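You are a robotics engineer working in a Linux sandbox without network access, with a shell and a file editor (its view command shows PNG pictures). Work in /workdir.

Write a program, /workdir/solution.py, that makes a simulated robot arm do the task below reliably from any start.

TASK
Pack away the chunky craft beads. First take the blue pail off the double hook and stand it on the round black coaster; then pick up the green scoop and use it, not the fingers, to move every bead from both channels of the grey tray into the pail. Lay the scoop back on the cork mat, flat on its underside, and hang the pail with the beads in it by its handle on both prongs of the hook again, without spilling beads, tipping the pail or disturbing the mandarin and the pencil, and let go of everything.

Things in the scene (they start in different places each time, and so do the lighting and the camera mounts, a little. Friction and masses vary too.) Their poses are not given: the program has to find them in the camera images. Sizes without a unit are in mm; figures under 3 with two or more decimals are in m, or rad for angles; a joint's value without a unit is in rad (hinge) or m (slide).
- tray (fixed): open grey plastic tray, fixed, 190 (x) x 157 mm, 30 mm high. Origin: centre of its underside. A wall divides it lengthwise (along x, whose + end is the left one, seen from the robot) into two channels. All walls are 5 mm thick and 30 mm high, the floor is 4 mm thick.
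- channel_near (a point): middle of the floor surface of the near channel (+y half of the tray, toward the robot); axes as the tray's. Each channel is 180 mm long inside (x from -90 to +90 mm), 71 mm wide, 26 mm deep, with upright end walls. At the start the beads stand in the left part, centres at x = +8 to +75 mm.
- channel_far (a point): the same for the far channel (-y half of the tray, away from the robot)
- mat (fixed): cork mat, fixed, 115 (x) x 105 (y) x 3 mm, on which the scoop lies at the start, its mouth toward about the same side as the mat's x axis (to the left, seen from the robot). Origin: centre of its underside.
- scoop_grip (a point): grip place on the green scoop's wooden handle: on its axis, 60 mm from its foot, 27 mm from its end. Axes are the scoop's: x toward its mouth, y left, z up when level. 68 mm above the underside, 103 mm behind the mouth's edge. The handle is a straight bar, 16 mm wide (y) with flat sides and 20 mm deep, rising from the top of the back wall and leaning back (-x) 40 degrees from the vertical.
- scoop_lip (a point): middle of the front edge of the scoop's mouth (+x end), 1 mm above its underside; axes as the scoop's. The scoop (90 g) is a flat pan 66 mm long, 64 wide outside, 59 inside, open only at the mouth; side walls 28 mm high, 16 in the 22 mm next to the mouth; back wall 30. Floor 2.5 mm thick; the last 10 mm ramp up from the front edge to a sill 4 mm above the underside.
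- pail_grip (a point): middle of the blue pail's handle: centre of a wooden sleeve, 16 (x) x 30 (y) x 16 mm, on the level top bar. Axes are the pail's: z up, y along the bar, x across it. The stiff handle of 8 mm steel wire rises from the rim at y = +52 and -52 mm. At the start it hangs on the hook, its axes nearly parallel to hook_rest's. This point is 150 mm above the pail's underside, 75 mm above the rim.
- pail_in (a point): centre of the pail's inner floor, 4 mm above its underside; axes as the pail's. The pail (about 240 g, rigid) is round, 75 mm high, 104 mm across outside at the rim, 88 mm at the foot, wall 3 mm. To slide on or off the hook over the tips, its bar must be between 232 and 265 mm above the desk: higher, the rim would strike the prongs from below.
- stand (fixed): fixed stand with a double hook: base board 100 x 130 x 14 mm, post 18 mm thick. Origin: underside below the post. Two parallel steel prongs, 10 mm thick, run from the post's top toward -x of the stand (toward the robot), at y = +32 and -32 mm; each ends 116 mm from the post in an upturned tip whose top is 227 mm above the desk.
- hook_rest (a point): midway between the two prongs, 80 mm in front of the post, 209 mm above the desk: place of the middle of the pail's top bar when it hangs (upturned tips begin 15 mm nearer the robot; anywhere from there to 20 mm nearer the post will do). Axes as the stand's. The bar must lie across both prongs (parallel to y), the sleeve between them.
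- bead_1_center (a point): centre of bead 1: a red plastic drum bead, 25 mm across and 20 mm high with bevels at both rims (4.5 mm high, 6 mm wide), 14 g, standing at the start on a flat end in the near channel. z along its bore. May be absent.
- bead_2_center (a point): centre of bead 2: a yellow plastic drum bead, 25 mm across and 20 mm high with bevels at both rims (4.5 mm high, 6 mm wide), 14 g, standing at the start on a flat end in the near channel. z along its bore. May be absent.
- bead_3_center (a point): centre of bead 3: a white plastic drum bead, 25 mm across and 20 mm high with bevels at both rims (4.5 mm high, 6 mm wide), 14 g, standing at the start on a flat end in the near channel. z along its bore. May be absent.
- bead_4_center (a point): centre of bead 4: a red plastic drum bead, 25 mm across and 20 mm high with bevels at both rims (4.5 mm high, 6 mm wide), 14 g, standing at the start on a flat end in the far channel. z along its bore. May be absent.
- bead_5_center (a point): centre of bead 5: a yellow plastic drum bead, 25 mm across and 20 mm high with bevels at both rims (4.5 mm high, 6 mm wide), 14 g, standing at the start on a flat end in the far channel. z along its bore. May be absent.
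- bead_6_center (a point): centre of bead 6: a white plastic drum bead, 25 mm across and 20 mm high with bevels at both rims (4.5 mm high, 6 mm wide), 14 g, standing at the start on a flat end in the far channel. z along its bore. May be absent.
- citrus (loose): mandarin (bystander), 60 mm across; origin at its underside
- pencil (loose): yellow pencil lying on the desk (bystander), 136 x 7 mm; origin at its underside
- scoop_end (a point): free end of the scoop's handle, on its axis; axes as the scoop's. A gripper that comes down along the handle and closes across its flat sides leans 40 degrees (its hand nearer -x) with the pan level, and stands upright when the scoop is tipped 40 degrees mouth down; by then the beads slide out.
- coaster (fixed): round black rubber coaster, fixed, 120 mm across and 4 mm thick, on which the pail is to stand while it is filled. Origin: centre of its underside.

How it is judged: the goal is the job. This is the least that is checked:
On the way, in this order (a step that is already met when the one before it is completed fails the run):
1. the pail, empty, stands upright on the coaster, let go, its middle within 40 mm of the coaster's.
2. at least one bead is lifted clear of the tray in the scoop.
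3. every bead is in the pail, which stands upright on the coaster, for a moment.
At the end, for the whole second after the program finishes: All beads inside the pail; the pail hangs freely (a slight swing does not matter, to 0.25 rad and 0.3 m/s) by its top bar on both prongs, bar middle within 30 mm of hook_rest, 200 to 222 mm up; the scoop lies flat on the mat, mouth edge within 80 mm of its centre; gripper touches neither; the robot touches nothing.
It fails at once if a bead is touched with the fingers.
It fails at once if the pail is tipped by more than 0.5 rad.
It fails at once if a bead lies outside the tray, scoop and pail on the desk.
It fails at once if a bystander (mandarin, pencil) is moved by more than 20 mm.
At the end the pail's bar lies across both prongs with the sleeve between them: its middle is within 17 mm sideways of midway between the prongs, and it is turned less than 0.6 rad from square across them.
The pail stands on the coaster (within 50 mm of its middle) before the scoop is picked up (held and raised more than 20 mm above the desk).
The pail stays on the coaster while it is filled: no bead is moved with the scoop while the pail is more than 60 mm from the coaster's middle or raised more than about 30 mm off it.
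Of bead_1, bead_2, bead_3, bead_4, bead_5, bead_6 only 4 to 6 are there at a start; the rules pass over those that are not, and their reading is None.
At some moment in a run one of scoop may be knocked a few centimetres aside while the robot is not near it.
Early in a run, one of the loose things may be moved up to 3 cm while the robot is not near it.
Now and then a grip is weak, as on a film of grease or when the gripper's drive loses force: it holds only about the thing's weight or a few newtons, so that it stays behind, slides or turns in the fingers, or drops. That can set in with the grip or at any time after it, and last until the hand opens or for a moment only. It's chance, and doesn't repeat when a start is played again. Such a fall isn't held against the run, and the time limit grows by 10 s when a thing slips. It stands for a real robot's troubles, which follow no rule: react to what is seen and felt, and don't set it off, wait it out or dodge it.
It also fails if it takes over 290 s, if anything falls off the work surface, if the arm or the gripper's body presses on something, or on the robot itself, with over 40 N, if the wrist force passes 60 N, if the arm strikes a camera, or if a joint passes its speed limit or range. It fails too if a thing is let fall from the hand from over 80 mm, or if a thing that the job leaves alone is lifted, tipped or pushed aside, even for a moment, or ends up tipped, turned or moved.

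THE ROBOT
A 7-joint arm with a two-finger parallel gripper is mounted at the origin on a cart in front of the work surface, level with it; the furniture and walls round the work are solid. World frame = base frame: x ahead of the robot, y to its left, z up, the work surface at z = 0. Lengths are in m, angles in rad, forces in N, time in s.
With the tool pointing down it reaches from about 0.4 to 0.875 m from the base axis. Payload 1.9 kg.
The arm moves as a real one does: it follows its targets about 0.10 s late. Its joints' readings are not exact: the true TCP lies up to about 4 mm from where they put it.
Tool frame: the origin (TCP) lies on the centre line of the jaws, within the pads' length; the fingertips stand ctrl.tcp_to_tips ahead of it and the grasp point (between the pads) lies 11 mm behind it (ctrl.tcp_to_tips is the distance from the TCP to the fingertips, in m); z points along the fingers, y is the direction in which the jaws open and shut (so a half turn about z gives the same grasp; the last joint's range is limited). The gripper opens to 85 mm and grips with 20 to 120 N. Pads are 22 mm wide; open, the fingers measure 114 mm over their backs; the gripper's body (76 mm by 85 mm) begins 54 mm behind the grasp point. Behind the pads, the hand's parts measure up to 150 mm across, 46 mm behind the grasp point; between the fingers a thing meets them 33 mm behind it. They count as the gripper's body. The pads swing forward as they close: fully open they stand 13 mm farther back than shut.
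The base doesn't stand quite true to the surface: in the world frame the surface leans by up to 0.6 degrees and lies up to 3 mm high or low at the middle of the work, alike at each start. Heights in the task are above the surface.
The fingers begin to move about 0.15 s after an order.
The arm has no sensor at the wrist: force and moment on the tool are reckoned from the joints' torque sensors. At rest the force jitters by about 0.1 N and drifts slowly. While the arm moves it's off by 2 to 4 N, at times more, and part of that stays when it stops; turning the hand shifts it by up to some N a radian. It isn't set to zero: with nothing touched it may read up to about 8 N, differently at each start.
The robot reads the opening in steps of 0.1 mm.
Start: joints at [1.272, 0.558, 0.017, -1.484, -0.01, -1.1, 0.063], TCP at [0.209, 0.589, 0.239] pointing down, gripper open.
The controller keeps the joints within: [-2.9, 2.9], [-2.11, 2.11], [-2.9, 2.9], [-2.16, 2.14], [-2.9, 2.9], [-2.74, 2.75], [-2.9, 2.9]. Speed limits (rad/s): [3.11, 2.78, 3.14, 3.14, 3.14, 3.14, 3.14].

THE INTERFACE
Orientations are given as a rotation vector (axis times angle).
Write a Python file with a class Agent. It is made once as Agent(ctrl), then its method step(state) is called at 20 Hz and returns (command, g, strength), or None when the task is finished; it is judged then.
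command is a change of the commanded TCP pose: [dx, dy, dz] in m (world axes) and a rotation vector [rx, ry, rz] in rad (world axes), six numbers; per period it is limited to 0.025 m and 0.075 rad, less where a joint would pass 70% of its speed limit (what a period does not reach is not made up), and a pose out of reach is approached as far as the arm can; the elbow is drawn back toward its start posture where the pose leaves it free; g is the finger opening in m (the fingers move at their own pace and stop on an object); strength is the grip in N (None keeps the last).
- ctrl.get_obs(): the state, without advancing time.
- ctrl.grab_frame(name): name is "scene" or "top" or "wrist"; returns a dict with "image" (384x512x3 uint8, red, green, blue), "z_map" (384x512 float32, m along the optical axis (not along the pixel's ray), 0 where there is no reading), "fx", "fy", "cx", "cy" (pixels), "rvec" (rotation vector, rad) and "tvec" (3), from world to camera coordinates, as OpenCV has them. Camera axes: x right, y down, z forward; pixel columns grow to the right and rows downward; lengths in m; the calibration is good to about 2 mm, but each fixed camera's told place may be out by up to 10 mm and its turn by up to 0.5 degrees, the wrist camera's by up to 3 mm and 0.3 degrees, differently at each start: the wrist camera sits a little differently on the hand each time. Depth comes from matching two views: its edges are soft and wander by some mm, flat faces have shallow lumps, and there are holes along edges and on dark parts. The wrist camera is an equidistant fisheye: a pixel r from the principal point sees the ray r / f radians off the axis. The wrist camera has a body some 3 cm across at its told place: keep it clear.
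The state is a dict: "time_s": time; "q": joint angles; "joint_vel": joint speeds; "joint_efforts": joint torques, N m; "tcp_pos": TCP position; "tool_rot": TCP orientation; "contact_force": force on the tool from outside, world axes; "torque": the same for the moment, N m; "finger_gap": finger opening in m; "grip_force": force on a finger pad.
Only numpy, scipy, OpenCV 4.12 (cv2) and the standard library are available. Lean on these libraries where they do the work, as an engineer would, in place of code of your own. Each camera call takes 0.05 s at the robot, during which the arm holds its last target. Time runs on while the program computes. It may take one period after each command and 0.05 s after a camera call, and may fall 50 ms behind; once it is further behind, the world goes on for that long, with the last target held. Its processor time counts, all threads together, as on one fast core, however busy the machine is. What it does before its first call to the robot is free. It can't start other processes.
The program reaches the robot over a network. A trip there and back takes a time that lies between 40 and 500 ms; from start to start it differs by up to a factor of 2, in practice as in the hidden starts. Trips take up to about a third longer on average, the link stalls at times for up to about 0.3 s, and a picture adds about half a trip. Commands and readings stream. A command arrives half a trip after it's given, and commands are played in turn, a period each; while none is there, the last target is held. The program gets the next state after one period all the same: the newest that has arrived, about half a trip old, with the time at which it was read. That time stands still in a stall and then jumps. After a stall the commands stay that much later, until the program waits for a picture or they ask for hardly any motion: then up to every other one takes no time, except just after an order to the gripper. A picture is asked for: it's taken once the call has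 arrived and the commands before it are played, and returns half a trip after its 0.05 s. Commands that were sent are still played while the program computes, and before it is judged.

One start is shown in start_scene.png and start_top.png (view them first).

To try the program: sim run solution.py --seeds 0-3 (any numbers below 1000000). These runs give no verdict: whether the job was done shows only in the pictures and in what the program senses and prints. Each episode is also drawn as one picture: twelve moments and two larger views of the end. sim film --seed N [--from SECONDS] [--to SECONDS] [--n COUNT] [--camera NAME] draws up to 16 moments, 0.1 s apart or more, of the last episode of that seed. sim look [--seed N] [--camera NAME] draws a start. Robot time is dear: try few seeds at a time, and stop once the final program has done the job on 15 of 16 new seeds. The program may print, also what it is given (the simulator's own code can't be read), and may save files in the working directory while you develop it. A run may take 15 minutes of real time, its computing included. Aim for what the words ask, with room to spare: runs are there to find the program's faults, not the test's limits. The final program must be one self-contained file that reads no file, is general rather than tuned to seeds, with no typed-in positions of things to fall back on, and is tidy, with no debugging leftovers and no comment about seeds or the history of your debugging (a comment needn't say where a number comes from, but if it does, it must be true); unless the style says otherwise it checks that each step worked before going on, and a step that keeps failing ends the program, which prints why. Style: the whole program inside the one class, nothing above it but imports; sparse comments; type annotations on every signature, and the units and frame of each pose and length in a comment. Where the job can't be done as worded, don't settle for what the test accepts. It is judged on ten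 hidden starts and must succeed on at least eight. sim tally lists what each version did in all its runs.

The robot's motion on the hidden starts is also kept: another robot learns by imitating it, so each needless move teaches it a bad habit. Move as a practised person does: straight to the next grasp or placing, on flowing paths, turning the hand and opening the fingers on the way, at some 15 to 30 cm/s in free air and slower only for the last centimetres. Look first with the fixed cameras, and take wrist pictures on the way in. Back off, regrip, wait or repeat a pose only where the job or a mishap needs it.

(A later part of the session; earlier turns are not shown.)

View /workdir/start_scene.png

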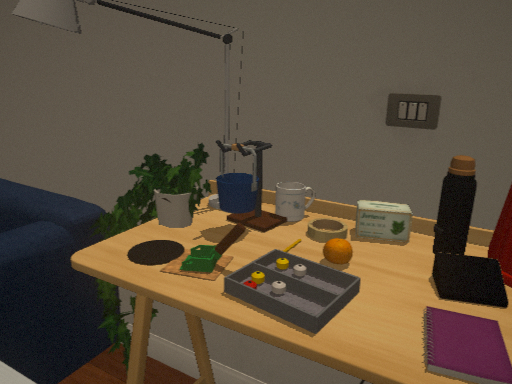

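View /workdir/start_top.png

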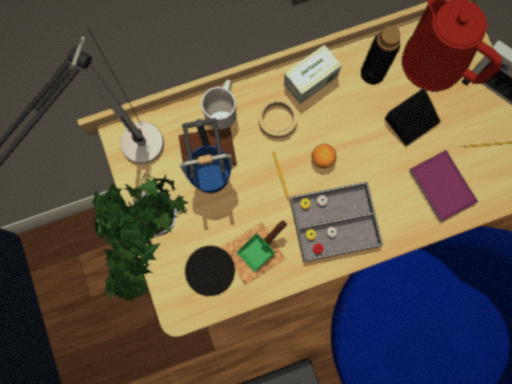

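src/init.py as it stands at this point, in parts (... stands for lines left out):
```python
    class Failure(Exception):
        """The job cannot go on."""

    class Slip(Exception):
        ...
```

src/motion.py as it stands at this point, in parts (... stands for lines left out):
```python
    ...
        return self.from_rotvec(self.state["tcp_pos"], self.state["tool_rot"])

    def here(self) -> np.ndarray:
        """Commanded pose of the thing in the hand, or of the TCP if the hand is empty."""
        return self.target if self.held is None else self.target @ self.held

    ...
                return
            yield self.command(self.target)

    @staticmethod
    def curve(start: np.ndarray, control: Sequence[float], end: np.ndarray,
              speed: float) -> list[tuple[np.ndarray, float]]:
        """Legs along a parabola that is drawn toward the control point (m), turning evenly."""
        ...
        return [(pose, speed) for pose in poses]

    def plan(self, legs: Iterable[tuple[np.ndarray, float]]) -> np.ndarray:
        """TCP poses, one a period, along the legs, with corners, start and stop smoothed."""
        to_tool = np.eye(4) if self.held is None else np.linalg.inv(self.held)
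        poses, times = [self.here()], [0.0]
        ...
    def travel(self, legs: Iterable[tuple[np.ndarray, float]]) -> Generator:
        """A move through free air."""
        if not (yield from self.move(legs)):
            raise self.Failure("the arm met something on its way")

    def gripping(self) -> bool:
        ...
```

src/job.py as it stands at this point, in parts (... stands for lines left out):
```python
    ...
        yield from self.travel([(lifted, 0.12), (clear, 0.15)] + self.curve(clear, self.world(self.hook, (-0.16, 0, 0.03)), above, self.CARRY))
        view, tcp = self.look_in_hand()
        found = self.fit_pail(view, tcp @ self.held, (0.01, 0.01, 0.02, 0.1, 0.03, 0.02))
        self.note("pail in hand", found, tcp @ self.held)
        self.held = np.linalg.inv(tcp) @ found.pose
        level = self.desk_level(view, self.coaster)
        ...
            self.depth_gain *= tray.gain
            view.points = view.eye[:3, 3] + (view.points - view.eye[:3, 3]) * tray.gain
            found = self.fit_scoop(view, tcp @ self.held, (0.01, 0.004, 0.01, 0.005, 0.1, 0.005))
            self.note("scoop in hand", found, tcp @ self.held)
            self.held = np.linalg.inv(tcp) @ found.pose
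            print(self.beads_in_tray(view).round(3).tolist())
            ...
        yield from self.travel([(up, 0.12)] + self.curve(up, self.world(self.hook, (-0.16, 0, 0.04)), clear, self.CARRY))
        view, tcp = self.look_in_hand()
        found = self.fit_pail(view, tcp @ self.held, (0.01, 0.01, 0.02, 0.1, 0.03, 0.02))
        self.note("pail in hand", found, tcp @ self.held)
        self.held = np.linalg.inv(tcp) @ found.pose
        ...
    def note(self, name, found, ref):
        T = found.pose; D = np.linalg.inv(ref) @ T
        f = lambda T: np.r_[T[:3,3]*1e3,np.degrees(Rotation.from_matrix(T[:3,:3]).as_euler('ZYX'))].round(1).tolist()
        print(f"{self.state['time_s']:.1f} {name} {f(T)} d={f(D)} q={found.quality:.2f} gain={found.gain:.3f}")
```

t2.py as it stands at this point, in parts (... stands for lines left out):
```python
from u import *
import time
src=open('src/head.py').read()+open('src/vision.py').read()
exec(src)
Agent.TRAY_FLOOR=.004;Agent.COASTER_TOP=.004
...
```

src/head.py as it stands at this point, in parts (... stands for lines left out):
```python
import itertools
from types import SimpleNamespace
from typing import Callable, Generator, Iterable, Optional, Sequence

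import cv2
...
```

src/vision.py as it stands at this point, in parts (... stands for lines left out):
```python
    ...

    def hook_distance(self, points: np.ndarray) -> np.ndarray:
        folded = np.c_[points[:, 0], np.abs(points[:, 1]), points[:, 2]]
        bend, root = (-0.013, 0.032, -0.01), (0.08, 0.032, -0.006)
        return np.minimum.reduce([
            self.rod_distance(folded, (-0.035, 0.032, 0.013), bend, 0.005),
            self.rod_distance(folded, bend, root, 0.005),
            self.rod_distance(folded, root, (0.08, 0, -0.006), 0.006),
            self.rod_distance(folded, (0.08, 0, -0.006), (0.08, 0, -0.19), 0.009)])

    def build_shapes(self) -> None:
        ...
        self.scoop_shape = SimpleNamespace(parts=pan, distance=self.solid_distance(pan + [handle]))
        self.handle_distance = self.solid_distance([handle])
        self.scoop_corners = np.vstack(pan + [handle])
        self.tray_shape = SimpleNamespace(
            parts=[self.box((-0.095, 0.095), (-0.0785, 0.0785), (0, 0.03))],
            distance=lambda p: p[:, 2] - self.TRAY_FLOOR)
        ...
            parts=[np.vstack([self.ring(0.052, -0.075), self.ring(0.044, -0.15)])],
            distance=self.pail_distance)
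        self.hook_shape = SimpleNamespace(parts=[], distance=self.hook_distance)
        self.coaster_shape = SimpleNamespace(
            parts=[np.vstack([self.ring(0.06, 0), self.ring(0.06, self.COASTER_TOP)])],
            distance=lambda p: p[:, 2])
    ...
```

```bash
cd /workdir; cat > src/init.py <<'E'
    class Failure(Exception):
        """The job cannot go on."""

    class Mishap(Exception):
        """The thing in the hand has slid, turned, dropped or met something."""

    PERIOD = 0.05
    FAST, CARRY, LIFT, NEAR, TOUCH = 0.28, 0.22, 0.14, 0.09, 0.03  # m/s
    TURN_RATE = 1.05  # rad/s
    OPEN, GRIP = 0.046, 70.0  # finger gap (m) and grip (N) for taking either handle
    TRIES = 4

    # Heights (m) above the desk
    TRAY_FLOOR, MAT_TOP, COASTER_TOP, HOOK_HEIGHT = 0.004, 0.003, 0.004, 0.209
    # z (m) in the pail's frame
    PAIL_RIM, PAIL_FOOT = -0.075, -0.15
    # m, hook frame: z of the bar as it passes over the tips, x at which it is clear of them
    HOOK_LIFT, HOOK_CLEAR = 0.041, -0.065
    # m, tray frame: y of the channels' middles, x of their end walls, x at which the lip enters
    CHANNEL_Y, CHANNEL_END, ENTRY = 0.038, 0.09, -0.015
    # The scoop's pitch (rad) while it carries beads and while it pours
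    CRADLE, POUR = -0.22, 0.87

    def __init__(self, ctrl: object) -> None:
        self.ctrl = ctrl
        self.rays: dict[str, np.ndarray] = {}
        self.depth_gain = 1.0  # corrects the scale of the wrist camera's depth
        # Tool axes at scoop_grip, in the scoop's frame; the camera is on the side of the mouth
        self.scoop_grip = self.pose((-0.103, 0, 0.068), pitch=-np.radians(40), roll=np.pi)
        # TCP poses for grasping, in the frame of the thing
        self.scoop_grasp = self.scoop_grip @ self.pose((0, 0, 0.008))
        self.pail_grasp = self.pose((0, 0, -0.015), yaw=np.pi / 2, roll=np.pi)
        self.build_shapes()
        self.held: Optional[np.ndarray] = None  # pose of the thing in the hand, tool frame
        self.departure: list[tuple[np.ndarray, float]] = []  # legs with which the next trip begins
        self.hook: Optional[np.ndarray] = None
        self.beads: Optional[np.ndarray] = None  # (x, y) in m, tray frame; None if not known
        self.load = 0  # beads in the scoop
        self.gap, self.strength = self.OPEN, self.GRIP
        self.state = ctrl.get_obs()
        self.free_force = self.state["contact_force"]  # the reading with nothing touched
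        self.target = self.tcp()  # commanded TCP pose
        self.tool_in_camera = np.linalg.inv(self.look("wrist").eye) @ self.target
        self.job = self.run()

    def step(self, state: dict) -> Optional[tuple[np.ndarray, float, float]]:
        self.state = state
        try:
            return next(self.job, None)
        except self.Failure as reason:
            print(f"Stopped: {reason}.")
            return None

E
cat > src/motion.py <<'E'
    # ---------------------------------------------------------------- motion
    # A leg is a pose for here() and the speed (m/s) at which to go there.

    def tcp(self) -> np.ndarray:
        return self.from_rotvec(self.state["tcp_pos"], self.state["tool_rot"])

    def in_tool(self) -> np.ndarray:
        return np.eye(4) if self.held is None else self.held

    def here(self) -> np.ndarray:
        """Commanded pose of the thing in the hand, or of the TCP if the hand is empty."""
        return self.target @ self.in_tool()

    def command(self, target: np.ndarray) -> tuple[np.ndarray, float, float]:
        turn = Rotation.from_matrix(target[:3, :3] @ self.target[:3, :3].T).as_rotvec()
        change = np.r_[target[:3, 3] - self.target[:3, 3], turn]
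        self.target = target
        return change, self.gap, self.strength

    def wait(self, seconds: float, until: Callable[[], bool] = lambda: False) -> Generator:
        for _ in range(round(seconds / self.PERIOD)):
            if until():
                return
            yield self.command(self.target)

    def trip(self, end: np.ndarray, speed: float,
             control: Optional[np.ndarray] = None) -> list[tuple[np.ndarray, float]]:
        """Legs for the departure and then a parabola that is drawn toward the control point (m).

        By default it arches over the lower end. The hand turns evenly, and never through the
        heading that lies beyond the last joint's range.
        """
        legs, self.departure = self.departure, []
        start = legs[-1][0] if legs else self.here()
        if control is None:
            low, high = sorted((start[:3, 3], end[:3, 3]), key=lambda point: point[2])
            control = np.r_[0.75 * low[:2] + 0.25 * high[:2], high[2] + 0.005]
        upright = (self.pose(roll=np.pi) @ self.in_tool())[:3, :3]
        turns = Rotation.from_matrix([start[:3, :3] @ upright.T, end[:3, :3] @ upright.T]).as_rotvec()
        for share in np.linspace(0, 1, 13)[1:]:
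            rest = 1 - share
            pose = self.from_rotvec(
                rest ** 2 * start[:3, 3] + 2 * share * rest * control + share ** 2 * end[:3, 3],
                rest * turns[0] + share * turns[1])
            pose[:3, :3] = pose[:3, :3] @ upright
            legs.append((pose, speed))
        return legs

    def plan(self, legs: Iterable[tuple[np.ndarray, float]]) -> np.ndarray:
        """TCP poses, one a period, along the legs, with corners, start and stop smoothed."""
        to_tool = np.linalg.inv(self.in_tool())
        poses, times = [self.here()], [0.0]
        for pose, speed in legs:
            length = max(np.linalg.norm((pose - poses[-1])[:3, 3]),
                         np.linalg.norm(((pose - poses[-1]) @ to_tool)[:3, 3]))
            turn = self.angle_between(pose, poses[-1])
            times.append(times[-1] + max(length / speed, turn / self.TURN_RATE, 1e-3))
            poses.append(pose)
        poses = np.array(poses)
        window = np.hanning(10)[1:-1]
        ticks = np.arange(2 - len(window), np.ceil(times[-1] / self.PERIOD) + len(window))
        ticks = np.clip(ticks * self.PERIOD, 0, times[-1])
        turns = Slerp(times, Rotation.from_matrix(poses[:, :3, :3]))(ticks).as_matrix()
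        track = [*turns.reshape(-1, 9).T, *(np.interp(ticks, times, x) for x in poses[:, :3, 3].T)]
        track = np.transpose([np.convolve(row, window / window.sum(), "valid") for row in track])
        path = np.tile(np.eye(4), (len(track), 1, 1))
        path[:, :3, :3] = Rotation.from_matrix(track[:, :9].reshape(-1, 3, 3)).as_matrix()
        path[:, :3, 3] = track[:, 9:]
        return path @ to_tool

    def move(self, legs: Iterable[tuple[np.ndarray, float]], limit: float = 15.0) -> Generator:
        """Follows the legs. If the force jumps by limit (N), gives way and returns False."""
        recent: deque[np.ndarray] = deque(maxlen=10)
        for target in self.plan(legs):
            if self.held is not None and not self.holding():
                raise self.Mishap
            force = self.state["contact_force"]
            recent.append(force)
            push = np.linalg.norm(force - self.free_force)
            if push > limit and np.linalg.norm(force - recent[0]) > limit or push > 38:
                yield from self.give_way()
                return False
            yield self.command(target)
        return True

    def give_way(self) -> Generator:
        """Takes the target back to where the hand really is."""
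        start, end = self.target, self.tcp()
        turn = Rotation.from_matrix(start[:3, :3].T @ end[:3, :3]).as_rotvec()
        shift = self.local(start, end[:3, 3])
        steps = int(max(np.linalg.norm(shift) / 0.014, np.linalg.norm(turn) / 0.05)) + 1
        for share in np.arange(1, steps + 1) / steps:
            yield self.command(start @ self.from_rotvec(share * shift, share * turn))

    def travel(self, legs: Iterable[tuple[np.ndarray, float]]) -> Generator:
        """A move that should meet nothing."""
        if not (yield from self.move(legs, 18.0)):
            raise self.Failure("the arm met something on its way") if self.held is None else self.Mishap

    def glance(self) -> Generator:
        """Returns a wrist picture, with the TCP pose at which it was taken."""
        view = self.look("wrist")
        view.tcp = view.eye @ self.tool_in_camera
        if (np.linalg.norm((view.tcp - self.target)[:3, 3]) > 0.012
                or self.angle_between(view.tcp, self.target) > 0.05):
            # The controller cut a command short, so the sum of the commands no longer holds
            yield from self.wait(0.6)
            self.target = self.tcp()
        self.free_force = self.state["contact_force"]
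        return view

    def holding(self) -> bool:
        return 0.011 < self.state["finger_gap"] < 0.029

    def firm(self) -> bool:
        return self.holding() and self.state["grip_force"] > 0.5 * self.strength

    def take(self, thing: np.ndarray, grasp: np.ndarray) -> Generator:
        """Comes in along the fingers and closes on the thing."""
        goal = thing @ grasp
        self.strength = self.GRIP
        if (yield from self.move([(goal @ self.pose((0, 0, -0.055)), self.CARRY),
                                  (goal @ self.pose((0, 0, -0.015)), self.LIFT), (goal, 0.07)])):
            self.gap = 0.0
            yield from self.wait(1.3, self.firm)
        if not self.firm():
            yield from self.let_go()
            raise self.Mishap
        self.held = np.linalg.inv(grasp)

    def put(self, legs: list[tuple[np.ndarray, float]]) -> Generator:
        """Sets the thing down at the last leg's pose and lets go."""
        if not (yield from self.move(legs, 12.0)):
            if np.linalg.norm((self.here() - legs[-1][0])[:3, 3]) > 0.01:
                raise self.Mishap
        yield from self.let_go()

    def let_go(self) -> Generator:
        self.held, self.gap = None, self.OPEN
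        yield from self.wait(1.5, lambda: self.state["finger_gap"] > 0.02)
        self.departure = [(self.target @ self.pose((0, 0, -0.055)), 0.18)]

E
cat > src/job.py <<'E'
    # ---------------------------------------------------------------- the job

    def run(self) -> Generator:
        self.survey()
        # The scoop comes from the tray's side, so the pail's bar is to stand across that heading
        self.heading = float(np.arctan2(*(self.coaster - self.tray)[1::-1, 3]))
        yield from self.bring_pail_to_coaster()
        yield from self.fill_pail()
        yield from self.return_scoop()
        view = yield from self.hang_pail()
        for _ in range(self.TRIES):
            if self.scoop_is_on_mat(view):
                print("Done.")
                return
            yield from self.return_scoop()
            yield from self.travel(self.trip(self.departure[-1][0] @ self.pose((0, 0, -0.03)), self.FAST))
            view = yield from self.glance()
        raise self.Failure("the scoop does not stay on the mat")

    # ---------------------------------------------------------------- the pail

    def visit_pail(self) -> Generator:
        """Goes above the pail and finds it; returns the picture."""
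        for _ in range(self.TRIES):
            hover = self.shifted(self.pose(self.pail[:3, 3], self.yaw_of(self.pail)) @ self.pail_grasp,
                                 (0, 0, 0.092))
            control = None
            if self.hook is None:  # swing in close to the base, clear of what stands on the desk
                control = np.r_[hover[:2, 3] * 0.4 / np.hypot(*hover[:2, 3]), hover[2, 3]]
            yield from self.travel(self.trip(hover, self.FAST, control))
            view = yield from self.glance()
            found = self.find_pail(view)
            self.note("pail", found, self.pail)
            if found.quality < 0.7 or self.tilt_of(found.pose) > 0.3:
                yield from self.wait(0.5)  # it may still be rocking
                continue
            shift, self.pail = (found.pose - self.pail)[:3, 3], found.pose
            if self.hook is None:
                self.align_with_wrist(view, found.gain, shift)
            if np.hypot(*shift[:2]) < 0.05 and np.abs(shift[2]) < 0.03:
                return view
        raise self.Failure("the pail is not to be seen upright")

    def align_with_wrist(self, view: SimpleNamespace, gain: float, shift: np.ndarray) -> None:
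        """Finds the hook, and takes the top camera's error at the pail (m) out of the survey."""
        self.correct_depth(view, gain)
        found = self.find_hook(view)
        self.note("hook", found, self.pail)
        if found.quality < 0.6:
            raise self.Failure("the hook is not to be seen")
        self.hook = found.pose
        self.tray, self.mat, self.coaster, self.scoop = (
            self.shifted(pose, (*shift[:2], 0))
            for pose in (self.tray, self.mat, self.coaster, self.scoop))

    def check_held_pail(self) -> Generator:
        """Measures how the pail sits in the hand; returns the picture."""
        view = yield from self.glance()
        found = self.fit_pail(view, view.tcp @ self.held, (0.005, 0.01, 0.02, 0.1, 0.02, 0.02))
        self.note("pail in hand", found, view.tcp @ self.held)
        if not self.holding():
            raise self.Mishap
        if found.quality > 0.6:
            self.held = np.linalg.inv(view.tcp) @ found.pose
        return view

    def lift_pail(self) -> None:
        """Plans the departure with the pail, off the hook or up from the desk."""
        pail = self.here()
        x, y, z = self.local(self.hook, pail[:3, 3])
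        if x > self.HOOK_CLEAR + 0.01 and abs(y) < 0.06 and z > -0.04:
            self.departure = [(self.shifted(pail, (0, 0, self.HOOK_LIFT - z)), 0.12),
                              (self.hook @ self.pose((self.HOOK_CLEAR, 0, self.HOOK_LIFT)), self.LIFT)]
        else:
            self.departure = [(self.shifted(pail, (0, 0, max(0.19 - pail[2, 3], 0))), self.LIFT)]

    def shift_pail(self, arrived: Callable[[], bool], place: Callable[[], Generator],
                   look_after: bool) -> Generator:
        """Takes the pail from wherever it is and places it, until it has arrived."""
        for _ in range(self.TRIES + 2):
            try:
                if self.held is None:
                    view = yield from self.visit_pail()
                    if arrived():
                        return view
                    yield from self.take(self.pail, self.pail_grasp)
                else:
                    yield from self.check_held_pail()
                self.lift_pail()
                yield from place()
                if not look_after:
                    return None
            except self.Mishap:
                print("The pail slipped or met something.")
                if self.held is not None and not self.holding():
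                    self.pail = self.tcp() @ self.held
                    yield from self.let_go()
        raise self.Failure("the pail could not be put in its place")

    def pail_is_on_coaster(self) -> bool:
        x, y, z = self.local(self.coaster, self.pail[:3, 3])
        askew = np.sin(self.yaw_of(self.pail) - self.heading)
        return (np.hypot(x, y) < 0.028 and z < 0.17 and abs(askew) < 0.3
                and self.tilt_of(self.pail) < 0.1)

    def pail_is_on_hook(self) -> bool:
        relative = np.linalg.inv(self.hook) @ self.pail
        return (np.abs(relative[:3, 3]) < (0.02, 0.013, 0.012)).all() and abs(self.yaw_of(relative)) < 0.3

    def bring_pail_to_coaster(self) -> Generator:
        yield from self.shift_pail(self.pail_is_on_coaster, self.stand_pail, look_after=False)

    def hang_pail(self) -> Generator:
        return (yield from self.shift_pail(self.pail_is_on_hook, self.hook_pail, look_after=True))

    def stand_pail(self) -> Generator:
        stand = self.pose((*self.coaster[:2, 3], self.COASTER_TOP - self.PAIL_FOOT),
                          self.heading - np.pi)
        from_hook = len(self.departure) > 1
        control = self.world(self.hook, (-0.16, 0, 0.03)) if from_hook else None
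        yield from self.travel(self.trip(self.shifted(stand, (0, 0, 0.04)), self.CARRY, control))
        view = yield from self.check_held_pail()
        found = self.find_scoop(view)
        self.note("scoop", found, self.scoop)
        if found.quality > 0.85:
            self.scoop = found.pose
        # Make room if the scoop has been knocked toward the coaster
        gaps = stand[:2, 3] - self.world(self.scoop, self.pan_rim)[:, :2]
        gap = min(gaps, key=np.linalg.norm)
        aside = gap / np.linalg.norm(gap) * np.clip(0.054 - np.linalg.norm(gap), 0, 0.02)
        stand = self.shifted(stand, (*aside, self.desk_level(view, self.coaster) + 0.001))
        yield from self.put([(self.shifted(stand, (0, 0, 0.006)), self.NEAR), (stand, self.TOUCH)])
        self.pail = stand

    def hook_pail(self) -> Generator:
        def bar_at(x: float, z: float) -> np.ndarray:  # m, hook frame
            return self.hook @ self.pose((x, 0, z))

        from_hook = len(self.departure) > 1
        control = None if from_hook else self.world(self.hook, (-0.16, 0, self.HOOK_LIFT))
        yield from self.travel(self.trip(bar_at(self.HOOK_CLEAR, self.HOOK_LIFT), self.CARRY, control))
        yield from self.check_held_pail()
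        yield from self.put([(bar_at(-0.05, self.HOOK_LIFT), self.LIFT),
                             (bar_at(-0.012, self.HOOK_LIFT), self.LIFT),
                             (bar_at(0.001, 0.03), self.LIFT),
                             (bar_at(0.001, 0.007), self.NEAR), (bar_at(0.001, 0.001), self.TOUCH)])
        self.pail = self.hook

    def follow_pail(self, view: SimpleNamespace) -> None:
        """Notices if the standing pail is not where it was put."""
        found = self.fit_pail(view, self.pail, (0.02, 0.02, 0.005, 0.03, 0.03, 0))
        self.note("pail standing", found, self.pail)
        if found.quality > 0.8 and np.linalg.norm((found.pose - self.pail)[:2, 3]) > 0.008:
            self.pail = found.pose

    # ---------------------------------------------------------------- taking and laying the scoop

    def choose_grasp(self) -> np.ndarray:
        """TCP pose in the scoop's frame, as nearly along the handle as the arm can get."""
        pads = self.box((-0.011, 0.011), (-0.03, 0.03), (0.008,))
        options = []
        for flip, turn in itertools.product((0, np.pi), np.arange(-16, 17) * 0.1):
            grasp = self.scoop_grip @ self.pose(pitch=turn) @ self.pose((0, 0, 0.008), flip)
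            tool = self.scoop @ grasp
            twist = self.yaw_of(tool @ self.pose(roll=np.pi)) - np.arctan2(tool[1, 3], tool[0, 3])
            if (tool[2, 2] < -np.cos(0.92) and abs(twist) < 2.62
                    and self.world(tool, pads)[:, 2].min() > self.mat[2, 3] + 0.003):
                options.append((abs(turn) + flip, grasp))
        if not options:
            raise self.Failure("the scoop lies so that its handle cannot be gripped")
        return min(options, key=lambda option: option[0])[1]

    def fetch_scoop(self) -> Generator:
        back = 0.085  # m along the fingers, from the grasp to where the picture is taken
        for _ in range(self.TRIES):
            aim = self.scoop @ self.choose_grasp()
            yield from self.travel(self.trip(aim @ self.pose((0, 0, -back)), self.FAST))
            view = yield from self.glance()
            found = self.find_scoop(view)
            self.note("scoop", found, self.scoop)
            if found.quality < 0.8:
                back += 0.04
                continue
            self.scoop, back = found.pose, 0.085
            self.load = self.beads_in_scoop(view)
            grasp = self.choose_grasp()
            goal = self.scoop @ grasp
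            if np.linalg.norm((goal - aim)[:3, 3]) < 0.05 and self.angle_between(goal, aim) < 0.5:
                break
        else:
            raise self.Failure("the scoop is not to be seen")
        if np.linalg.norm((self.scoop - self.mat)[:2, 3]) < 0.12:
            self.mat[2, 3] = self.desk_level(view, self.mat)
        yield from self.take(self.scoop, grasp)
        self.lift_scoop()
        if not self.scoop_sits_well():
            raise self.Mishap

    def lift_scoop(self) -> None:
        """Plans the departure with the scoop, up from where it is or out of the pail."""
        scoop = self.here()
        x, y, z = self.local(self.pail, scoop[:3, 3])
        if np.hypot(x, y) < 0.052 and z < 0:
            self.departure = [(self.lip_at_pail(-0.015, -0.008, self.POUR), self.NEAR),
                              (self.lip_at_pail(-0.025, 0.018, 0.7), self.CARRY),
                              (self.lip_at_pail(-0.075, 0.02, 0.45), self.FAST)]
        else:
            rise = max(0.048 - self.world(scoop, self.scoop_corners)[:, 2].min(), 0)
            self.departure = [(self.shifted(scoop, (0, 0, rise)), self.LIFT)]

    def scoop_sits_well(self) -> bool:
        grasp = np.linalg.inv(self.held)
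        return (self.firm() and self.angle_between(grasp, self.scoop_grasp) < 0.15
                and np.linalg.norm((grasp - self.scoop_grasp)[:3, 3]) < 0.012)

    def measure_held_scoop(self, view: SimpleNamespace) -> None:
        self.scoop = view.tcp @ self.held
        found = self.fit_scoop(view, self.scoop, (0.01, 0.004, 0.01, 0.005, 0.1, 0.005))
        if found.quality < 0.9:
            found = max(found, self.find_scoop(view), key=lambda fit: fit.quality)
        self.note("scoop in hand", found, self.scoop)
        if found.quality > 0.7:
            self.scoop, self.held = found.pose, np.linalg.inv(view.tcp) @ found.pose
            self.load = self.beads_in_scoop(view)

    def check_held_scoop(self, view: SimpleNamespace) -> None:
        self.measure_held_scoop(view)
        if not self.scoop_sits_well():
            raise self.Mishap

    def recover_scoop(self) -> Generator:
        """After a mishap, leaves the scoop sitting well in the hand, or lying to be taken anew."""
        print("The scoop slipped or met something.")
        self.beads, self.departure = None, self.departure if self.held is None else []
        if self.held is None:
            return
        self.scoop = self.tcp() @ self.held
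        try:
            if self.holding():
                self.measure_held_scoop((yield from self.glance()))
                self.lift_scoop()
                if self.scoop_sits_well():
                    return
                yield from self.ground_scoop()
        except self.Mishap:
            self.scoop = self.tcp() @ self.held
        self.scoop = self.pose((*self.scoop[:2, 3], self.MAT_TOP), self.yaw_of(self.scoop))
        yield from self.let_go()

    def ground_scoop(self) -> Generator:
        """Lays a badly held scoop flat: in the channel that it is in, or else on the mat."""
        x, y, z = self.local(self.tray, self.scoop[:3, 3])
        in_channel = (-0.02 < x < 0.1 and abs(abs(y) - self.CHANNEL_Y) < 0.008
                      and abs(self.yaw_of(self.scoop) - self.yaw_of(self.tray)) < 0.1
                      and (z < 0.03 or self.load > 0))
        if in_channel:
            rest = self.lip_in_tray(np.clip(x, 0, 0.082), np.sign(y), 0.002, 0)
        else:
            rest = self.mat @ self.pose((0.015, 0, self.MAT_TOP + 0.002))
        # The hand leans only so far; what is left, the loosely held scoop turns as it touches down
        hand = rest @ np.linalg.inv(self.held)
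        pinch = self.world(hand, (0, 0, -0.011))
        lean = np.arctan2(hand[:3, 2] @ rest[:3, 0], -hand[2, 2])
        excess = lean - np.clip(lean, -0.3, 0.9)
        pivot = self.pose(pinch, self.yaw_of(rest))
        goal = pivot @ self.pose(pitch=excess) @ np.linalg.inv(pivot) @ rest
        if not in_channel:
            above = self.shifted(goal, 0.035 * rest[:3, 0] + (0, 0, 0.065))
            yield from self.travel(self.trip(above, self.LIFT))
        self.strength = 20.0
        yield from self.move([(goal, 0.06)], 20.0)
        self.scoop = rest

    def return_scoop(self) -> Generator:
        for _ in range(self.TRIES):
            try:
                fetched = self.held is None
                if fetched:
                    yield from self.fetch_scoop()
                rest = self.mat @ self.pose((0.033, 0, self.MAT_TOP + 0.001))
                if fetched and np.linalg.norm((self.scoop - rest)[:3, 3]) < 0.1:
                    self.departure = [(self.shifted(self.here(), (0, 0, 0.009)), self.NEAR)]
                legs = self.trip(self.shifted(rest, (0, 0, 0.008)), self.LIFT if fetched else self.CARRY)
                yield from self.put(legs + [(rest, self.TOUCH)])
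                self.scoop = rest
                return
            except self.Mishap:
                yield from self.recover_scoop()
        raise self.Failure("the scoop could not be laid on the mat")

    def scoop_is_on_mat(self, view: SimpleNamespace) -> bool:
        found = self.find_scoop(view)
        self.note("scoop at end", found, self.scoop)
        if found.quality < 0.8:
            return False
        self.scoop = found.pose
        pan = self.local(self.mat, self.world(self.scoop, self.pan_rim))
        return (np.abs(pan[:, :2]) < (0.0625, 0.0575)).all() and self.tilt_of(self.scoop) < 0.15

    # ---------------------------------------------------------------- the beads

    def lip_in_tray(self, x: float, side: float, z: float, pitch: float) -> np.ndarray:
        """Scoop pose with the lip at x (m, tray frame), z (m) above the floor of one channel."""
        return self.tray @ self.pose((x, side * self.CHANNEL_Y, self.TRAY_FLOOR + z), pitch=pitch)

    def lip_at_pail(self, x: float, z: float, pitch: float) -> np.ndarray:
        """Scoop pose with the lip x (m) past the pail's axis and z (m) above its rim."""
        across_bar = self.yaw_of(self.pail) + np.pi
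        rim = self.pose(self.world(self.pail, (0, 0, self.PAIL_RIM)), across_bar)
        return rim @ self.pose((x, 0, z), pitch=pitch)

    def fill_pail(self) -> Generator:
        first = True
        for _ in range(3 * self.TRIES):
            try:
                if self.held is None:
                    yield from self.fetch_scoop()
                if self.load:
                    yield from self.cradle(self.here())
                else:
                    yield from self.inspect_tray(whole=self.beads is None and not first)
                    first = False
                    if len(self.beads):
                        yield from self.sweep()
                if self.load:
                    yield from self.pour()
                if not self.load and self.beads is not None and not len(self.beads):
                    return
            except self.Mishap:
                yield from self.recover_scoop()
        raise self.Failure("not all beads could be moved to the pail")

    def next_side(self) -> float:
        return 1.0 if self.beads is None or (self.beads[:, 1] > 0).any() else -1.0

    def inspect_tray(self, whole: bool) -> Generator:
        """Holds the scoop over the channel to be swept, and finds tray, scoop and beads.

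        There the scoop hides the back of that channel; for the whole tray it keeps farther back.
        """
        whole = whole or (self.beads is not None and (self.beads[:, 0] < 0).any())
        x, pitch = (-0.095, 0.4) if whole else (self.ENTRY, 0.22)
        yield from self.travel(self.trip(self.lip_in_tray(x, self.next_side(), 0.045, pitch), self.FAST))
        view = yield from self.glance()
        found = self.find_tray(view)
        self.note("tray", found, self.tray)
        if found.quality > 0.8:
            self.tray = found.pose
            self.correct_depth(view, found.gain)
        self.check_held_scoop(view)
        if found.quality <= 0.8:
            raise self.Failure("the tray is not to be seen")
        self.beads = self.beads_in_tray(view)
        print(self.beads.round(3).tolist())

    def sweep(self) -> Generator:
        """Dips in behind the beads of one channel and drives the lip under them at the end wall."""
        side = self.next_side()
        in_channel = self.beads[:, 1] * side > 0
        entry = float(np.clip(self.beads[in_channel, 0].min() - 0.02, -0.072, self.ENTRY))

        def lip(x: float, z: float) -> np.ndarray:
            # Steep enough for heel and handle to clear the wall behind
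            pitch = np.interp(x, (-0.072, -0.06, -0.045, -0.025, self.ENTRY, 0.02),
                              (1.1, 0.83, 0.62, 0.45, 0.22, 0.04))
            return self.lip_in_tray(x, side, z, pitch)

        legs = [(lip(entry, 0.036), self.CARRY), (lip(entry, 0.008), self.NEAR)]
        legs += [(lip(x, 0.0025), 0.06) for x in np.arange(entry + 0.004, 0.01, 0.015)]
        legs += [(lip(0.02, 0.0015), 0.08), (lip(0.045, 0.0003), 0.07),
                 (lip(0.065, 0.0003), 0.05), (lip(self.CHANNEL_END - 0.0015, 0.0003), self.TOUCH)]
        ok = yield from self.move(legs)
        print("sweep", ok, self.local(self.tray, (self.tcp() @ self.held)[:3, 3]))
        if not ok and self.local(self.tray, self.here()[:3, 3])[0] < 0.02:
            raise self.Mishap
        yield from self.cradle(self.here())
        if self.load >= in_channel.sum():
            self.beads = self.beads[~in_channel]

    def cradle(self, scoop: np.ndarray) -> Generator:
        """Tips the scoop back with its lip still at the wall, lifts it and counts its load."""
        def raised(z: float, pitch: float) -> np.ndarray:  # m above the lip's present place
            return self.pose(scoop[:3, 3] + (0, 0, z), self.yaw_of(scoop), pitch)

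        self.departure = []
        clear = max(0.054 - scoop[2, 3], 0.02)
        if not (yield from self.move([(raised(0.003, 0), 0.04), (raised(0.019, self.CRADLE), 0.08),
                                      (raised(clear, self.CRADLE), self.LIFT)], 25.0)):
            raise self.Mishap
        view = yield from self.glance()
        self.check_held_scoop(view)
        print("load", self.load)
        self.follow_pail(view)
        if not self.pail_is_on_coaster():
            raise self.Failure("the pail no longer stands on the coaster")

    def pour(self) -> Generator:
        """Passes the pan under the bar and tips it out low in the pail."""
        control = self.lip_at_pail(-0.15, 0.028, 0)[:3, 3]
        legs = self.trip(self.lip_at_pail(-0.075, 0.028, self.CRADLE), self.CARRY, control)
        yield from self.travel(legs + [(self.lip_at_pail(-0.04, 0.027, -0.18), 0.16),
                                       (self.lip_at_pail(-0.022, 0.018, 0.0), 0.15),
                                       (self.lip_at_pail(-0.018, 0.008, 0.3), 0.15),
                                       (self.lip_at_pail(-0.015, -0.008, self.POUR), 0.15)])
        self.check_held_scoop((yield from self.glance()))
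        if self.load:
            yield from self.travel([(self.lip_at_pail(-0.021, -0.008, self.POUR + 0.15), 0.15)])
            self.check_held_scoop((yield from self.glance()))
        print("load", self.load)
        self.lift_scoop()

    def note(self, name, found, ref):
        T = found.pose; D = np.linalg.inv(ref) @ T
        f = lambda T: np.r_[T[:3,3]*1e3,np.degrees(Rotation.from_matrix(T[:3,:3]).as_euler('ZYX'))].round(1).tolist()
        print(f"{self.state['time_s']:.1f} {name} {f(T)} d={f(D)} q={found.quality:.2f} gain={found.gain:.3f}")
E
python3 - <<'E'
s=open('src/head.py').read().replace("import itertools\n","import itertools\nfrom collections import deque\n");open('src/head.py','w').write(s)
s=open('src/vision.py').read()
s=s.replace("(-0.013, 0.032, -0.01), (0.08, 0.032, -0.006)","(-0.013, 0.032, -0.008), (0.08, 0.032, -0.004)").replace("(-0.035, 0.032, 0.013)","(-0.035, 0.032, 0.015)").replace("(0.08, 0, -0.006)","(0.08, 0, -0.004)")
s=s.replace("        self.tray_shape =","        self.pan_rim = self.box((-0.066, -0.033, 0), (-0.032, 0, 0.032), (0,))\n        self.tray_shape =")
i=s.index("        self.coaster_shape");j=s.index("\n    # ---",i);s=s[:i]+s[j:]
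s=s.replace('''    @staticmethod
    def grown(''','''    def correct_depth(self, view: SimpleNamespace, gain: float) -> None:
        self.depth_gain *= gain
        view.points = view.eye[:3, 3] + (view.points - view.eye[:3, 3]) * gain

    @staticmethod
    def grown(''')
open('src/vision.py','w').write(s)
s=open('src/find.py').read()
s=s.replace('''    def find_pail(self, view: SimpleNamespace, spread: float) -> SimpleNamespace:
        """The loose pail, upright and turned up to `spread` (rad) from where it was last."""
''','''    def find_pail(self, view: SimpleNamespace) -> SimpleNamespace:
        """The pail, hanging or standing near where it was last."""
''')
s=s.replace("        turns = [self.pose(yaw=yaw)","        spread = 0.7 if guess[2, 3] > 0.19 else np.pi / 2  # on the hook, prongs cross the bar\n        turns = [self.pose(yaw=yaw)")
s=s.replace('''        return self.fit_pail(view, guess, (0.01, 0.01, 0.01, 0.05, 0.05, 0.2), 0.02)
''','''        if not -2.45 < self.yaw_of(guess) < 0.7:  # of its two like yaws, the one the hand can take
            guess = guess @ self.pose(yaw=np.pi)
        return self.fit_pail(view, guess, (0.01, 0.01, 0.01, 0.05, 0.05, 0.2),
                             0.02 if self.hook is None else 0.0)
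''')
s=s.replace('''            return float(np.minimum(np.r_[off_pan, off_handle], 0.015).mean())
''','''            unlikely = 0.0006 * self.angle_between(pose, self.scoop)
            return float(np.minimum(np.r_[off_pan, off_handle], 0.015).mean()) + unlikely
''')
s=s.replace('''        return len(self.bead_centres(inner[self.handle_distance(inner) > 0.004]))''','''        c = self.bead_centres(inner[self.handle_distance(inner) > 0.004]); print("  in scoop", c.round(3).tolist()) if len(c) else 0
        return len(c)''')
open('src/find.py','w').write(s)
E
sh mk.sh; sim run dev.py --seeds 0-3
```

```text
seed 0: ran (60.11 s, 1.91 s of it while the program computed)
  peaks (forces smoothed over 0.04 s; joint_speed as a share of its limit): {'wrist_N': 19.56, 'joint_speed': 0.54}
  printed:
    /workdir/runs/005
    4.3 pail [712.1, -86.5, 204.8, -9.7, 0.3, 0.1] d=[-7.2, 0.5, -4.2, -9.7, 0.3, 0.1] q=0.91 gain=1.021
    4.3 hook [714.5, -90.1, 206.9, -12.4, 0.0, 0.0] d=[3.0, -3.2, 2.1, -2.8, -0.3, -0.1] q=0.99 gain=1.000
    8.8 pail in hand [548.2, 28.4, 203.4, -96.7, -0.2, -0.1] d=[0.0, -0.3, 2.3, 0.0, -0.2, -0.6] q=0.87 gain=1.000
    8.8 scoop [514.1, -78.5, 2.7, 104.3, -0.7, -0.5] d=[0.5, 3.0, -0.3, 1.1, -0.7, -0.5] q=0.97 gain=1.000
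    13.2 scoop [518.1, -76.0, 1.2, 103.7, -0.5, -1.1] d=[1.4, -4.5, -1.6, -0.6, 0.2, -0.6] q=1.00 gain=1.000
    16.9 tray [500.9, -324.2, -2.4, 96.8, -0.5, 0.4] d=[1.5, -3.0, -2.4, 1.0, -0.5, 0.4] q=1.00 gain=0.998
    16.9 scoop in hand [462.1, -343.0, 50.7, 95.9, 12.5, 0.2] d=[-1.3, -0.9, 0.8, -0.1, 0.3, 0.1] q=1.00 gain=1.000
    [[0.07, -0.018], [0.064, 0.022], [0.016, 0.022], [0.06, 0.058], [0.018, -0.055], [0.058, -0.053]]
    sweep True [0.08506353 0.03777469 0.00538982]
    21.0 scoop in hand [453.8, -250.4, 28.5, 97.0, -4.8, 0.1] d=[-17.0, -0.2, -22.3, 0.0, 7.8, 0.0] q=0.92 gain=1.000
      in scoop [[-0.015, -0.016], [-0.016, 0.017], [-0.041, -0.016]]
    The scoop slipped or met something.
    21.4 scoop in hand [454.9, -253.6, 27.8, 96.9, -0.7, 0.0] d=[-1.4, -0.2, -2.5, 0.0, 4.1, 0.0] q=1.00 gain=1.000
      in scoop [[-0.016, -0.016], [-0.041, -0.016], [-0.016, 0.017]]
    23.9 scoop [452.0, -255.0, 2.2, 97.3, -0.3, 3.9] d=[-1.3, 2.4, -0.8, 0.4, -0.3, 3.9] q=0.99 gain=1.000
      in scoop [[-0.016, -0.018], [-0.016, 0.017], [-0.04, -0.017]]
    27.2 scoop in hand [451.7, -251.1, 53.3, 97.6, -13.1, 0.2] d=[1.2, -1.2, 0.9, 0.1, -0.4, -0.0] q=1.00 gain=1.000
      in scoop [[-0.044, -0.013], [-0.017, -0.013], [-0.006, 0.012]]
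    load 3
    27.2 pail standing [545.3, 32.1, 155.1, -97.5, -0.1, -0.7] d=[-1.6, 0.3, -0.1, 0.0, -0.1, -0.7] q=0.99 gain=1.000
    30.4 scoop in hand [537.7, 23.2, 70.3, 82.9, 48.5, 0.5] d=[0.3, 0.5, 0.4, 0.0, -0.3, -0.1] q=1.00 gain=1.000
    load 0
    33.1 tray [500.3, -323.7, -2.5, 96.9, -0.5, 0.5] d=[0.6, 0.6, -0.1, 0.0, 0.0, 0.1] q=1.00 gain=1.001
    33.1 scoop in hand [474.1, -420.8, 44.8, 96.8, 21.9, 0.6] d=[0.5, -0.0, -0.3, -0.0, -0.3, 0.0] q=1.00 gain=1.000
    [[0.017, -0.056], [0.057, -0.054], [0.069, -0.017]]
    sweep True [ 0.08716635 -0.03822316  0.00551752]
    37.6 scoop in hand [526.9, -229.3, 53.0, 97.2, -12.0, 0.1] d=[-0.9, 0.1, -0.3, 0.2, 0.6, -0.1] q=1.00 gain=1.000
      in scoop [[-0.044, -0.016], [-0.02, -0.01], [-0.018, 0.017]]
    load 3
    37.6 pail standing [547.3, 30.4, 153.4, -97.5, 0.2, -1.2] d=[-0.2, 2.6, -1.7, -0.0, 0.2, -1.2] q=1.00 gain=1.000
    40.6 scoop in hand [540.7, 23.5, 71.8, 82.5, 48.4, 0.1] d=[0.6, 0.0, 0.2, -0.1, -0.3, -0.0] q=1.00 gain=1.000
    load 0
    45.5 pail [543.6, 31.0, 155.3, -95.9, -0.1, -0.7] d=[-0.3, -1.2, 0.2, 1.6, -0.1, -0.7] q=0.99 gain=1.000
    49.4 pail in hand [649.0, -76.9, 252.7, -12.7, -0.1, 0.7] d=[0.6, -1.0, 0.9, 0.5, 0.2, 0.6] q=0.88 gain=1.000
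    52.4 pail [715.1, -88.2, 205.4, -11.2, 0.3, -0.4] d=[0.2, 1.9, -1.4, 1.2, 0.3, -0.4] q=0.83 gain=1.000
    52.4 scoop at end [542.0, -116.4, 9.3, 95.7, -6.6, -5.3] d=[-54.7, -12.0, 7.8, 2.3, -6.6, -5.3] q=0.99 gain=1.000
    54.4 scoop [544.1, -111.4, 7.2, 93.4, -7.8, -1.8] d=[4.5, -2.3, -2.9, -2.4, -0.9, 3.3] q=1.00 gain=1.000
    58.7 scoop at end [528.6, -62.0, 2.0, 92.8, -0.4, -1.1] d=[0.4, -1.8, 0.2, -0.6, -0.4, -1.1] q=1.00 gain=1.000
    Done.
seed 1: ran (17.22 s, 0.19 s of it while the program computed)
  peaks (forces smoothed over 0.04 s; joint_speed as a share of its limit): {'wrist_N': 38.56, 'joint_speed': 0.52}
  printed:
    /workdir/runs/004
    4.3 pail [705.2, -83.3, 200.9, -2.0, 1.4, 0.3] d=[5.4, -15.5, -8.1, -2.0, 1.4, 0.3] q=0.88 gain=1.022
    4.3 hook [708.1, -86.3, 204.6, 1.8, 0.0, 0.0] d=[2.9, -2.9, 3.7, 3.9, -1.4, -0.4] q=1.00 gain=1.000
    9.1 pail in hand [525.7, 18.1, 203.8, -92.0, 0.6, 0.2] d=[2.2, 2.2, 2.7, -0.0, 0.7, -0.3] q=0.89 gain=1.000
    9.1 scoop [511.8, -71.9, 3.0, 108.4, 0.0, 0.0] d=[0.0, 0.0, 0.0, -0.0, 0.0, 0.0] q=0.00 gain=1.000
    13.4 scoop [511.8, -71.9, 3.0, 108.4, 0.0, 0.0] d=[0.0, 0.0, 0.0, -0.0, 0.0, 0.0] q=0.00 gain=1.000
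    14.2 scoop [511.8, -71.9, 3.0, 108.4, 0.0, 0.0] d=[0.0, 0.0, 0.0, -0.0, 0.0, 0.0] q=0.00 gain=1.000
    15.0 scoop [511.8, -71.9, 3.0, 108.4, 0.0, 0.0] d=[0.0, 0.0, 0.0, -0.0, 0.0, 0.0] q=0.00 gain=1.000
    15.9 scoop [511.8, -71.9, 3.0, 108.4, 0.0, 0.0] d=[0.0, 0.0, 0.0, -0.0, 0.0, 0.0] q=0.00 gain=1.000
    Stopped: the scoop is not to be seen.
seed 2: ran (72.73 s, 1.97 s of it while the program computed)
  peaks (forces smoothed over 0.04 s; joint_speed as a share of its limit): {'wrist_N': 20.67, 'joint_speed': 0.59}
  printed:
    /workdir/runs/003
    4.5 pail [714.4, -89.6, 203.7, -6.2, 0.2, 0.6] d=[-11.7, -3.3, -5.3, -6.2, 0.2, 0.6] q=0.85 gain=1.008
    4.5 hook [714.7, -93.9, 206.1, -6.7, 0.0, 0.0] d=[0.8, -4.2, 2.4, -0.6, -0.2, -0.6] q=0.99 gain=1.000
    9.2 pail in hand [534.4, 20.3, 203.1, -93.7, 0.0, -0.0] d=[0.3, 0.2, 1.9, 0.5, 0.1, -0.5] q=0.86 gain=1.000
    9.2 scoop [513.8, -71.5, 1.8, 99.1, 0.1, 0.5] d=[1.0, 2.0, -1.2, 0.4, 0.1, 0.5] q=0.97 gain=1.000
    13.8 scoop [518.6, -67.7, -0.2, 99.1, -0.3, -0.2] d=[3.0, -5.4, -2.0, -0.0, -0.5, -0.7] q=1.00 gain=1.000
    The scoop slipped or met something.
    18.1 scoop [518.7, -66.7, 0.0, 98.8, -0.5, -0.9] d=[6.4, -2.1, -3.0, -0.2, -0.5, -0.9] q=1.00 gain=1.000
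    The scoop slipped or met something.
    23.0 scoop [517.5, -66.8, -0.0, 98.6, -0.5, -0.3] d=[0.0, -1.8, -3.0, -0.5, -0.5, -0.3] q=1.00 gain=1.000
    26.8 tray [501.9, -308.3, -4.1, 92.6, -0.5, 0.3] d=[4.5, -3.5, -4.1, 0.3, -0.5, 0.3] q=1.00 gain=1.000
    26.8 scoop in hand [461.1, -330.3, 49.7, 92.1, 12.7, 0.0] d=[-0.6, -0.5, -0.1, -0.0, 0.1, -0.0] q=1.00 gain=1.000
    [[0.071, 0.056], [0.054, 0.02], [0.018, 0.022], [0.013, -0.055], [0.065, -0.018], [0.064, -0.053]]
    sweep False [0.0747329  0.03785285 0.00486069]
    31.0 scoop in hand [460.0, -235.7, 52.8, 92.7, -12.1, 0.2] d=[-0.7, -0.4, -0.4, -0.0, 0.4, -0.0] q=1.00 gain=1.000
      in scoop [[-0.022, 0.003]]
    load 1
    31.0 pail standing [535.9, 24.1, 152.2, -95.4, -0.2, -0.8] d=[-1.9, 5.4, -1.2, 0.0, -0.2, -0.8] q=0.99 gain=1.000
    33.9 scoop in hand [528.4, 18.8, 70.8, 84.5, 47.9, -0.1] d=[1.2, 0.4, 0.1, -0.0, -0.4, 0.1] q=1.00 gain=1.000
    load 0
    36.3 tray [501.8, -308.5, -4.1, 92.7, -0.6, 0.3] d=[-0.1, 0.1, 0.0, 0.0, -0.1, 0.1] q=1.00 gain=1.000
    36.3 scoop in hand [463.9, -324.1, 43.8, 92.3, 12.3, 0.6] d=[-0.6, -0.5, 0.2, -0.1, 0.2, -0.1] q=1.00 gain=1.000
    [[0.013, -0.055], [0.039, 0.023], [0.064, -0.053], [0.044, 0.056], [0.064, -0.017]]
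    sweep True [0.0825945  0.03714928 0.00560069]
    40.6 scoop in hand [459.1, -220.5, 53.4, 92.9, -12.2, 0.2] d=[-0.8, 0.1, -0.3, 0.1, 0.4, 0.0] q=1.00 gain=1.000
      in scoop [[-0.023, 0.017], [-0.022, -0.016]]
    load 2
    40.6 pail standing [535.1, 24.7, 153.1, -95.4, -0.8, -0.4] d=[-2.5, 4.6, -0.4, 0.0, -0.8, -0.4] q=0.97 gain=1.000
    43.5 scoop in hand [528.1, 20.0, 70.8, 84.7, 47.9, -0.1] d=[1.4, 0.3, 0.2, 0.0, -0.4, 0.0] q=1.00 gain=1.000
    load 0
    45.9 tray [501.5, -308.6, -4.7, 92.6, -0.5, 0.4] d=[-0.1, 0.3, -0.6, -0.1, 0.1, 0.1] q=1.00 gain=1.001
    45.9 scoop in hand [539.9, -320.8, 43.1, 92.4, 11.8, 0.5] d=[-0.4, -0.0, -0.1, -0.0, -0.1, -0.0] q=1.00 gain=1.000
    [[0.013, -0.055], [0.064, -0.053], [0.064, -0.019]]
    sweep True [ 0.08588154 -0.03822772  0.00546157]
    50.1 scoop in hand [535.4, -217.3, 52.6, 92.7, -11.3, 0.1] d=[-1.3, -0.1, -0.9, -0.0, 1.3, -0.0] q=1.00 gain=1.000
      in scoop [[-0.022, -0.007], [-0.044, -0.017], [-0.02, 0.017]]
    load 3
    50.1 pail standing [535.0, 26.3, 153.9, -95.4, -0.2, -0.0] d=[-4.0, 4.3, 0.5, 0.0, -0.2, -0.0] q=1.00 gain=1.000
    52.9 scoop in hand [530.6, 17.0, 71.6, 84.1, 47.7, -0.4] d=[0.7, -0.2, 0.9, -0.2, -0.8, -0.0] q=1.00 gain=1.000
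    load 0
    57.8 pail [532.4, 22.9, 153.7, -94.4, -0.4, -0.6] d=[-0.4, 2.1, 0.3, 1.0, -0.4, -0.6] q=0.96 gain=1.000
    62.0 pail in hand [647.9, -86.6, 251.9, -6.8, -0.6, 0.0] d=[-0.4, -0.5, 0.8, 0.5, -0.3, -0.0] q=0.90 gain=1.000
    64.9 pail [715.7, -94.3, 203.2, -5.0, 1.0, 0.8] d=[1.0, -0.3, -2.9, 1.8, 1.0, 0.8] q=0.84 gain=1.000
    64.9 scoop at end [552.0, -106.3, -0.3, 93.1, -0.5, -1.7] d=[-27.7, -35.4, -0.6, 10.0, -0.5, -1.7] q=0.97 gain=1.000
    66.8 scoop [554.7, -100.3, -0.9, 91.5, -0.5, -1.2] d=[5.8, -3.0, -0.7, -1.6, 0.0, 0.5] q=1.00 gain=1.000
    71.2 scoop at end [522.8, -74.9, -0.4, 82.8, -0.2, -0.5] d=[-0.1, -2.5, -0.4, -0.3, -0.2, -0.5] q=1.00 gain=1.000
    Done.
seed 3: ran (55.16 s, 1.52 s of it while the program computed)
  peaks (forces smoothed over 0.04 s; joint_speed as a share of its limit): {'wrist_N': 23.13, 'joint_speed': 0.58}
  printed:
    /workdir/runs/002
    4.5 pail [716.2, -67.7, 203.7, -10.0, 0.1, -0.1] d=[-3.0, 9.5, -5.3, -10.0, 0.1, -0.1] q=0.83 gain=1.018
    4.5 hook [715.0, -68.3, 206.2, -12.6, 0.0, 0.0] d=[-1.0, -0.8, 2.5, -2.6, -0.1, 0.1] q=0.99 gain=1.000
    9.1 pail in hand [506.7, 20.8, 199.9, -90.1, -0.1, -1.1] d=[-0.6, 0.5, 2.6, -0.4, 0.0, -1.2] q=0.84 gain=1.000
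    9.1 scoop [496.9, -67.4, 1.9, 92.8, -0.4, 0.7] d=[-0.9, 0.1, -1.1, -0.2, -0.4, 0.7] q=0.96 gain=1.000
    13.3 scoop [497.7, -63.2, 1.3, 92.6, -0.3, 0.5] d=[4.2, -1.0, -0.6, -0.2, 0.1, -0.2] q=1.00 gain=1.000
    17.3 tray [499.2, -307.2, -1.5, 83.5, -0.3, 0.3] d=[4.3, -0.2, -1.5, 0.3, -0.3, 0.3] q=1.00 gain=0.994
    17.3 scoop in hand [459.1, -322.6, 52.8, 83.0, 12.2, -0.1] d=[-1.3, -0.3, 2.3, -0.1, -0.4, -0.1] q=1.00 gain=1.000
    [[0.063, 0.056], [0.067, -0.019], [0.065, -0.053], [0.019, 0.02], [0.066, 0.021], [0.017, -0.053]]
    sweep True [0.08584955 0.03786035 0.00541784]
    21.5 scoop in hand [471.8, -212.7, 53.3, 83.9, -11.6, 0.0] d=[-1.5, -0.2, -0.6, 0.0, 1.0, -0.0] q=1.00 gain=1.000
      in scoop [[-0.017, 0.017], [-0.045, -0.017], [-0.023, -0.008]]
    load 3
    21.5 pail standing [501.4, 22.5, 154.7, -90.8, -0.2, 0.4] d=[-1.0, -1.6, 1.0, -0.0, -0.2, 0.4] q=1.00 gain=1.000
    24.4 scoop in hand [502.3, 20.9, 72.2, 89.6, 48.0, -0.3] d=[1.5, 0.7, 0.5, 0.1, -0.7, -0.0] q=0.96 gain=1.000
      in scoop [[-0.001, 0.016]]
    25.3 scoop in hand [498.7, -0.4, 68.6, 89.7, 57.9, 0.6] d=[0.4, 0.6, -0.0, -0.0, -0.3, -0.0] q=1.00 gain=1.000
    load 0
    27.8 tray [498.9, -308.0, -1.5, 83.6, -0.3, 0.5] d=[-0.8, 0.3, -0.0, 0.0, -0.0, 0.2] q=1.00 gain=1.000
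    27.8 scoop in hand [535.0, -325.7, 47.2, 83.5, 12.4, 0.7] d=[-0.7, -0.9, 0.5, -0.1, -0.1, 0.1] q=1.00 gain=1.000
    [[0.066, -0.019], [0.065, -0.055], [0.017, -0.054]]
    sweep True [ 0.08630455 -0.03811681  0.00538366]
    32.0 scoop in hand [546.8, -221.1, 52.9, 83.9, -11.7, -0.0] d=[-1.1, 0.0, -0.9, 0.1, 1.0, -0.0] q=1.00 gain=1.000
      in scoop [[-0.016, 0.018], [-0.017, -0.016], [-0.045, -0.016]]
    load 3
    32.0 pail standing [501.5, 21.8, 154.3, -90.8, 0.0, -0.0] d=[-0.3, -1.4, 0.6, -0.0, 0.0, -0.0] q=1.00 gain=1.000
    34.9 scoop in hand [507.1, 14.9, 74.2, 88.7, 48.6, -0.7] d=[0.5, -0.0, 0.1, -0.0, -0.1, -0.1] q=1.00 gain=1.000
    load 0
    39.9 pail [503.1, 21.1, 155.2, -88.2, -0.1, -0.6] d=[0.4, 0.1, 1.5, 2.5, -0.1, -0.6] q=0.96 gain=1.000
    43.9 pail in hand [649.8, -54.5, 252.0, -12.6, -0.2, 0.6] d=[0.4, -0.9, 1.6, 0.5, -0.0, 0.5] q=0.84 gain=1.000
    46.8 pail [714.4, -67.0, 205.8, -13.7, 0.1, 1.8] d=[-0.9, 1.1, -0.5, -1.1, 0.1, 1.8] q=0.80 gain=1.000
    46.8 scoop at end [454.0, -76.1, 5.6, 80.6, -1.9, -8.0] d=[-3.0, 45.7, 4.0, -16.3, -1.9, -8.0] q=0.95 gain=1.000
    49.1 scoop [454.2, -71.3, 3.7, 81.0, -1.4, -3.1] d=[4.7, 0.9, -2.0, 0.5, 0.5, 4.9] q=1.00 gain=1.000
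    53.7 scoop at end [499.2, -68.2, 2.8, 96.0, -0.3, -0.7] d=[-0.5, -0.1, -0.7, -0.9, -0.3, -0.7] q=1.00 gain=1.000
    Done.
seed 0 drawn, picture: /workdir/pics/film_15_0.png
seed 1 drawn, picture: /workdir/pics/film_15_1.png
seed 2 drawn, picture: /workdir/pics/film_15_2.png
seed 3 drawn, picture: /workdir/pics/film_15_3.png
4 run
```

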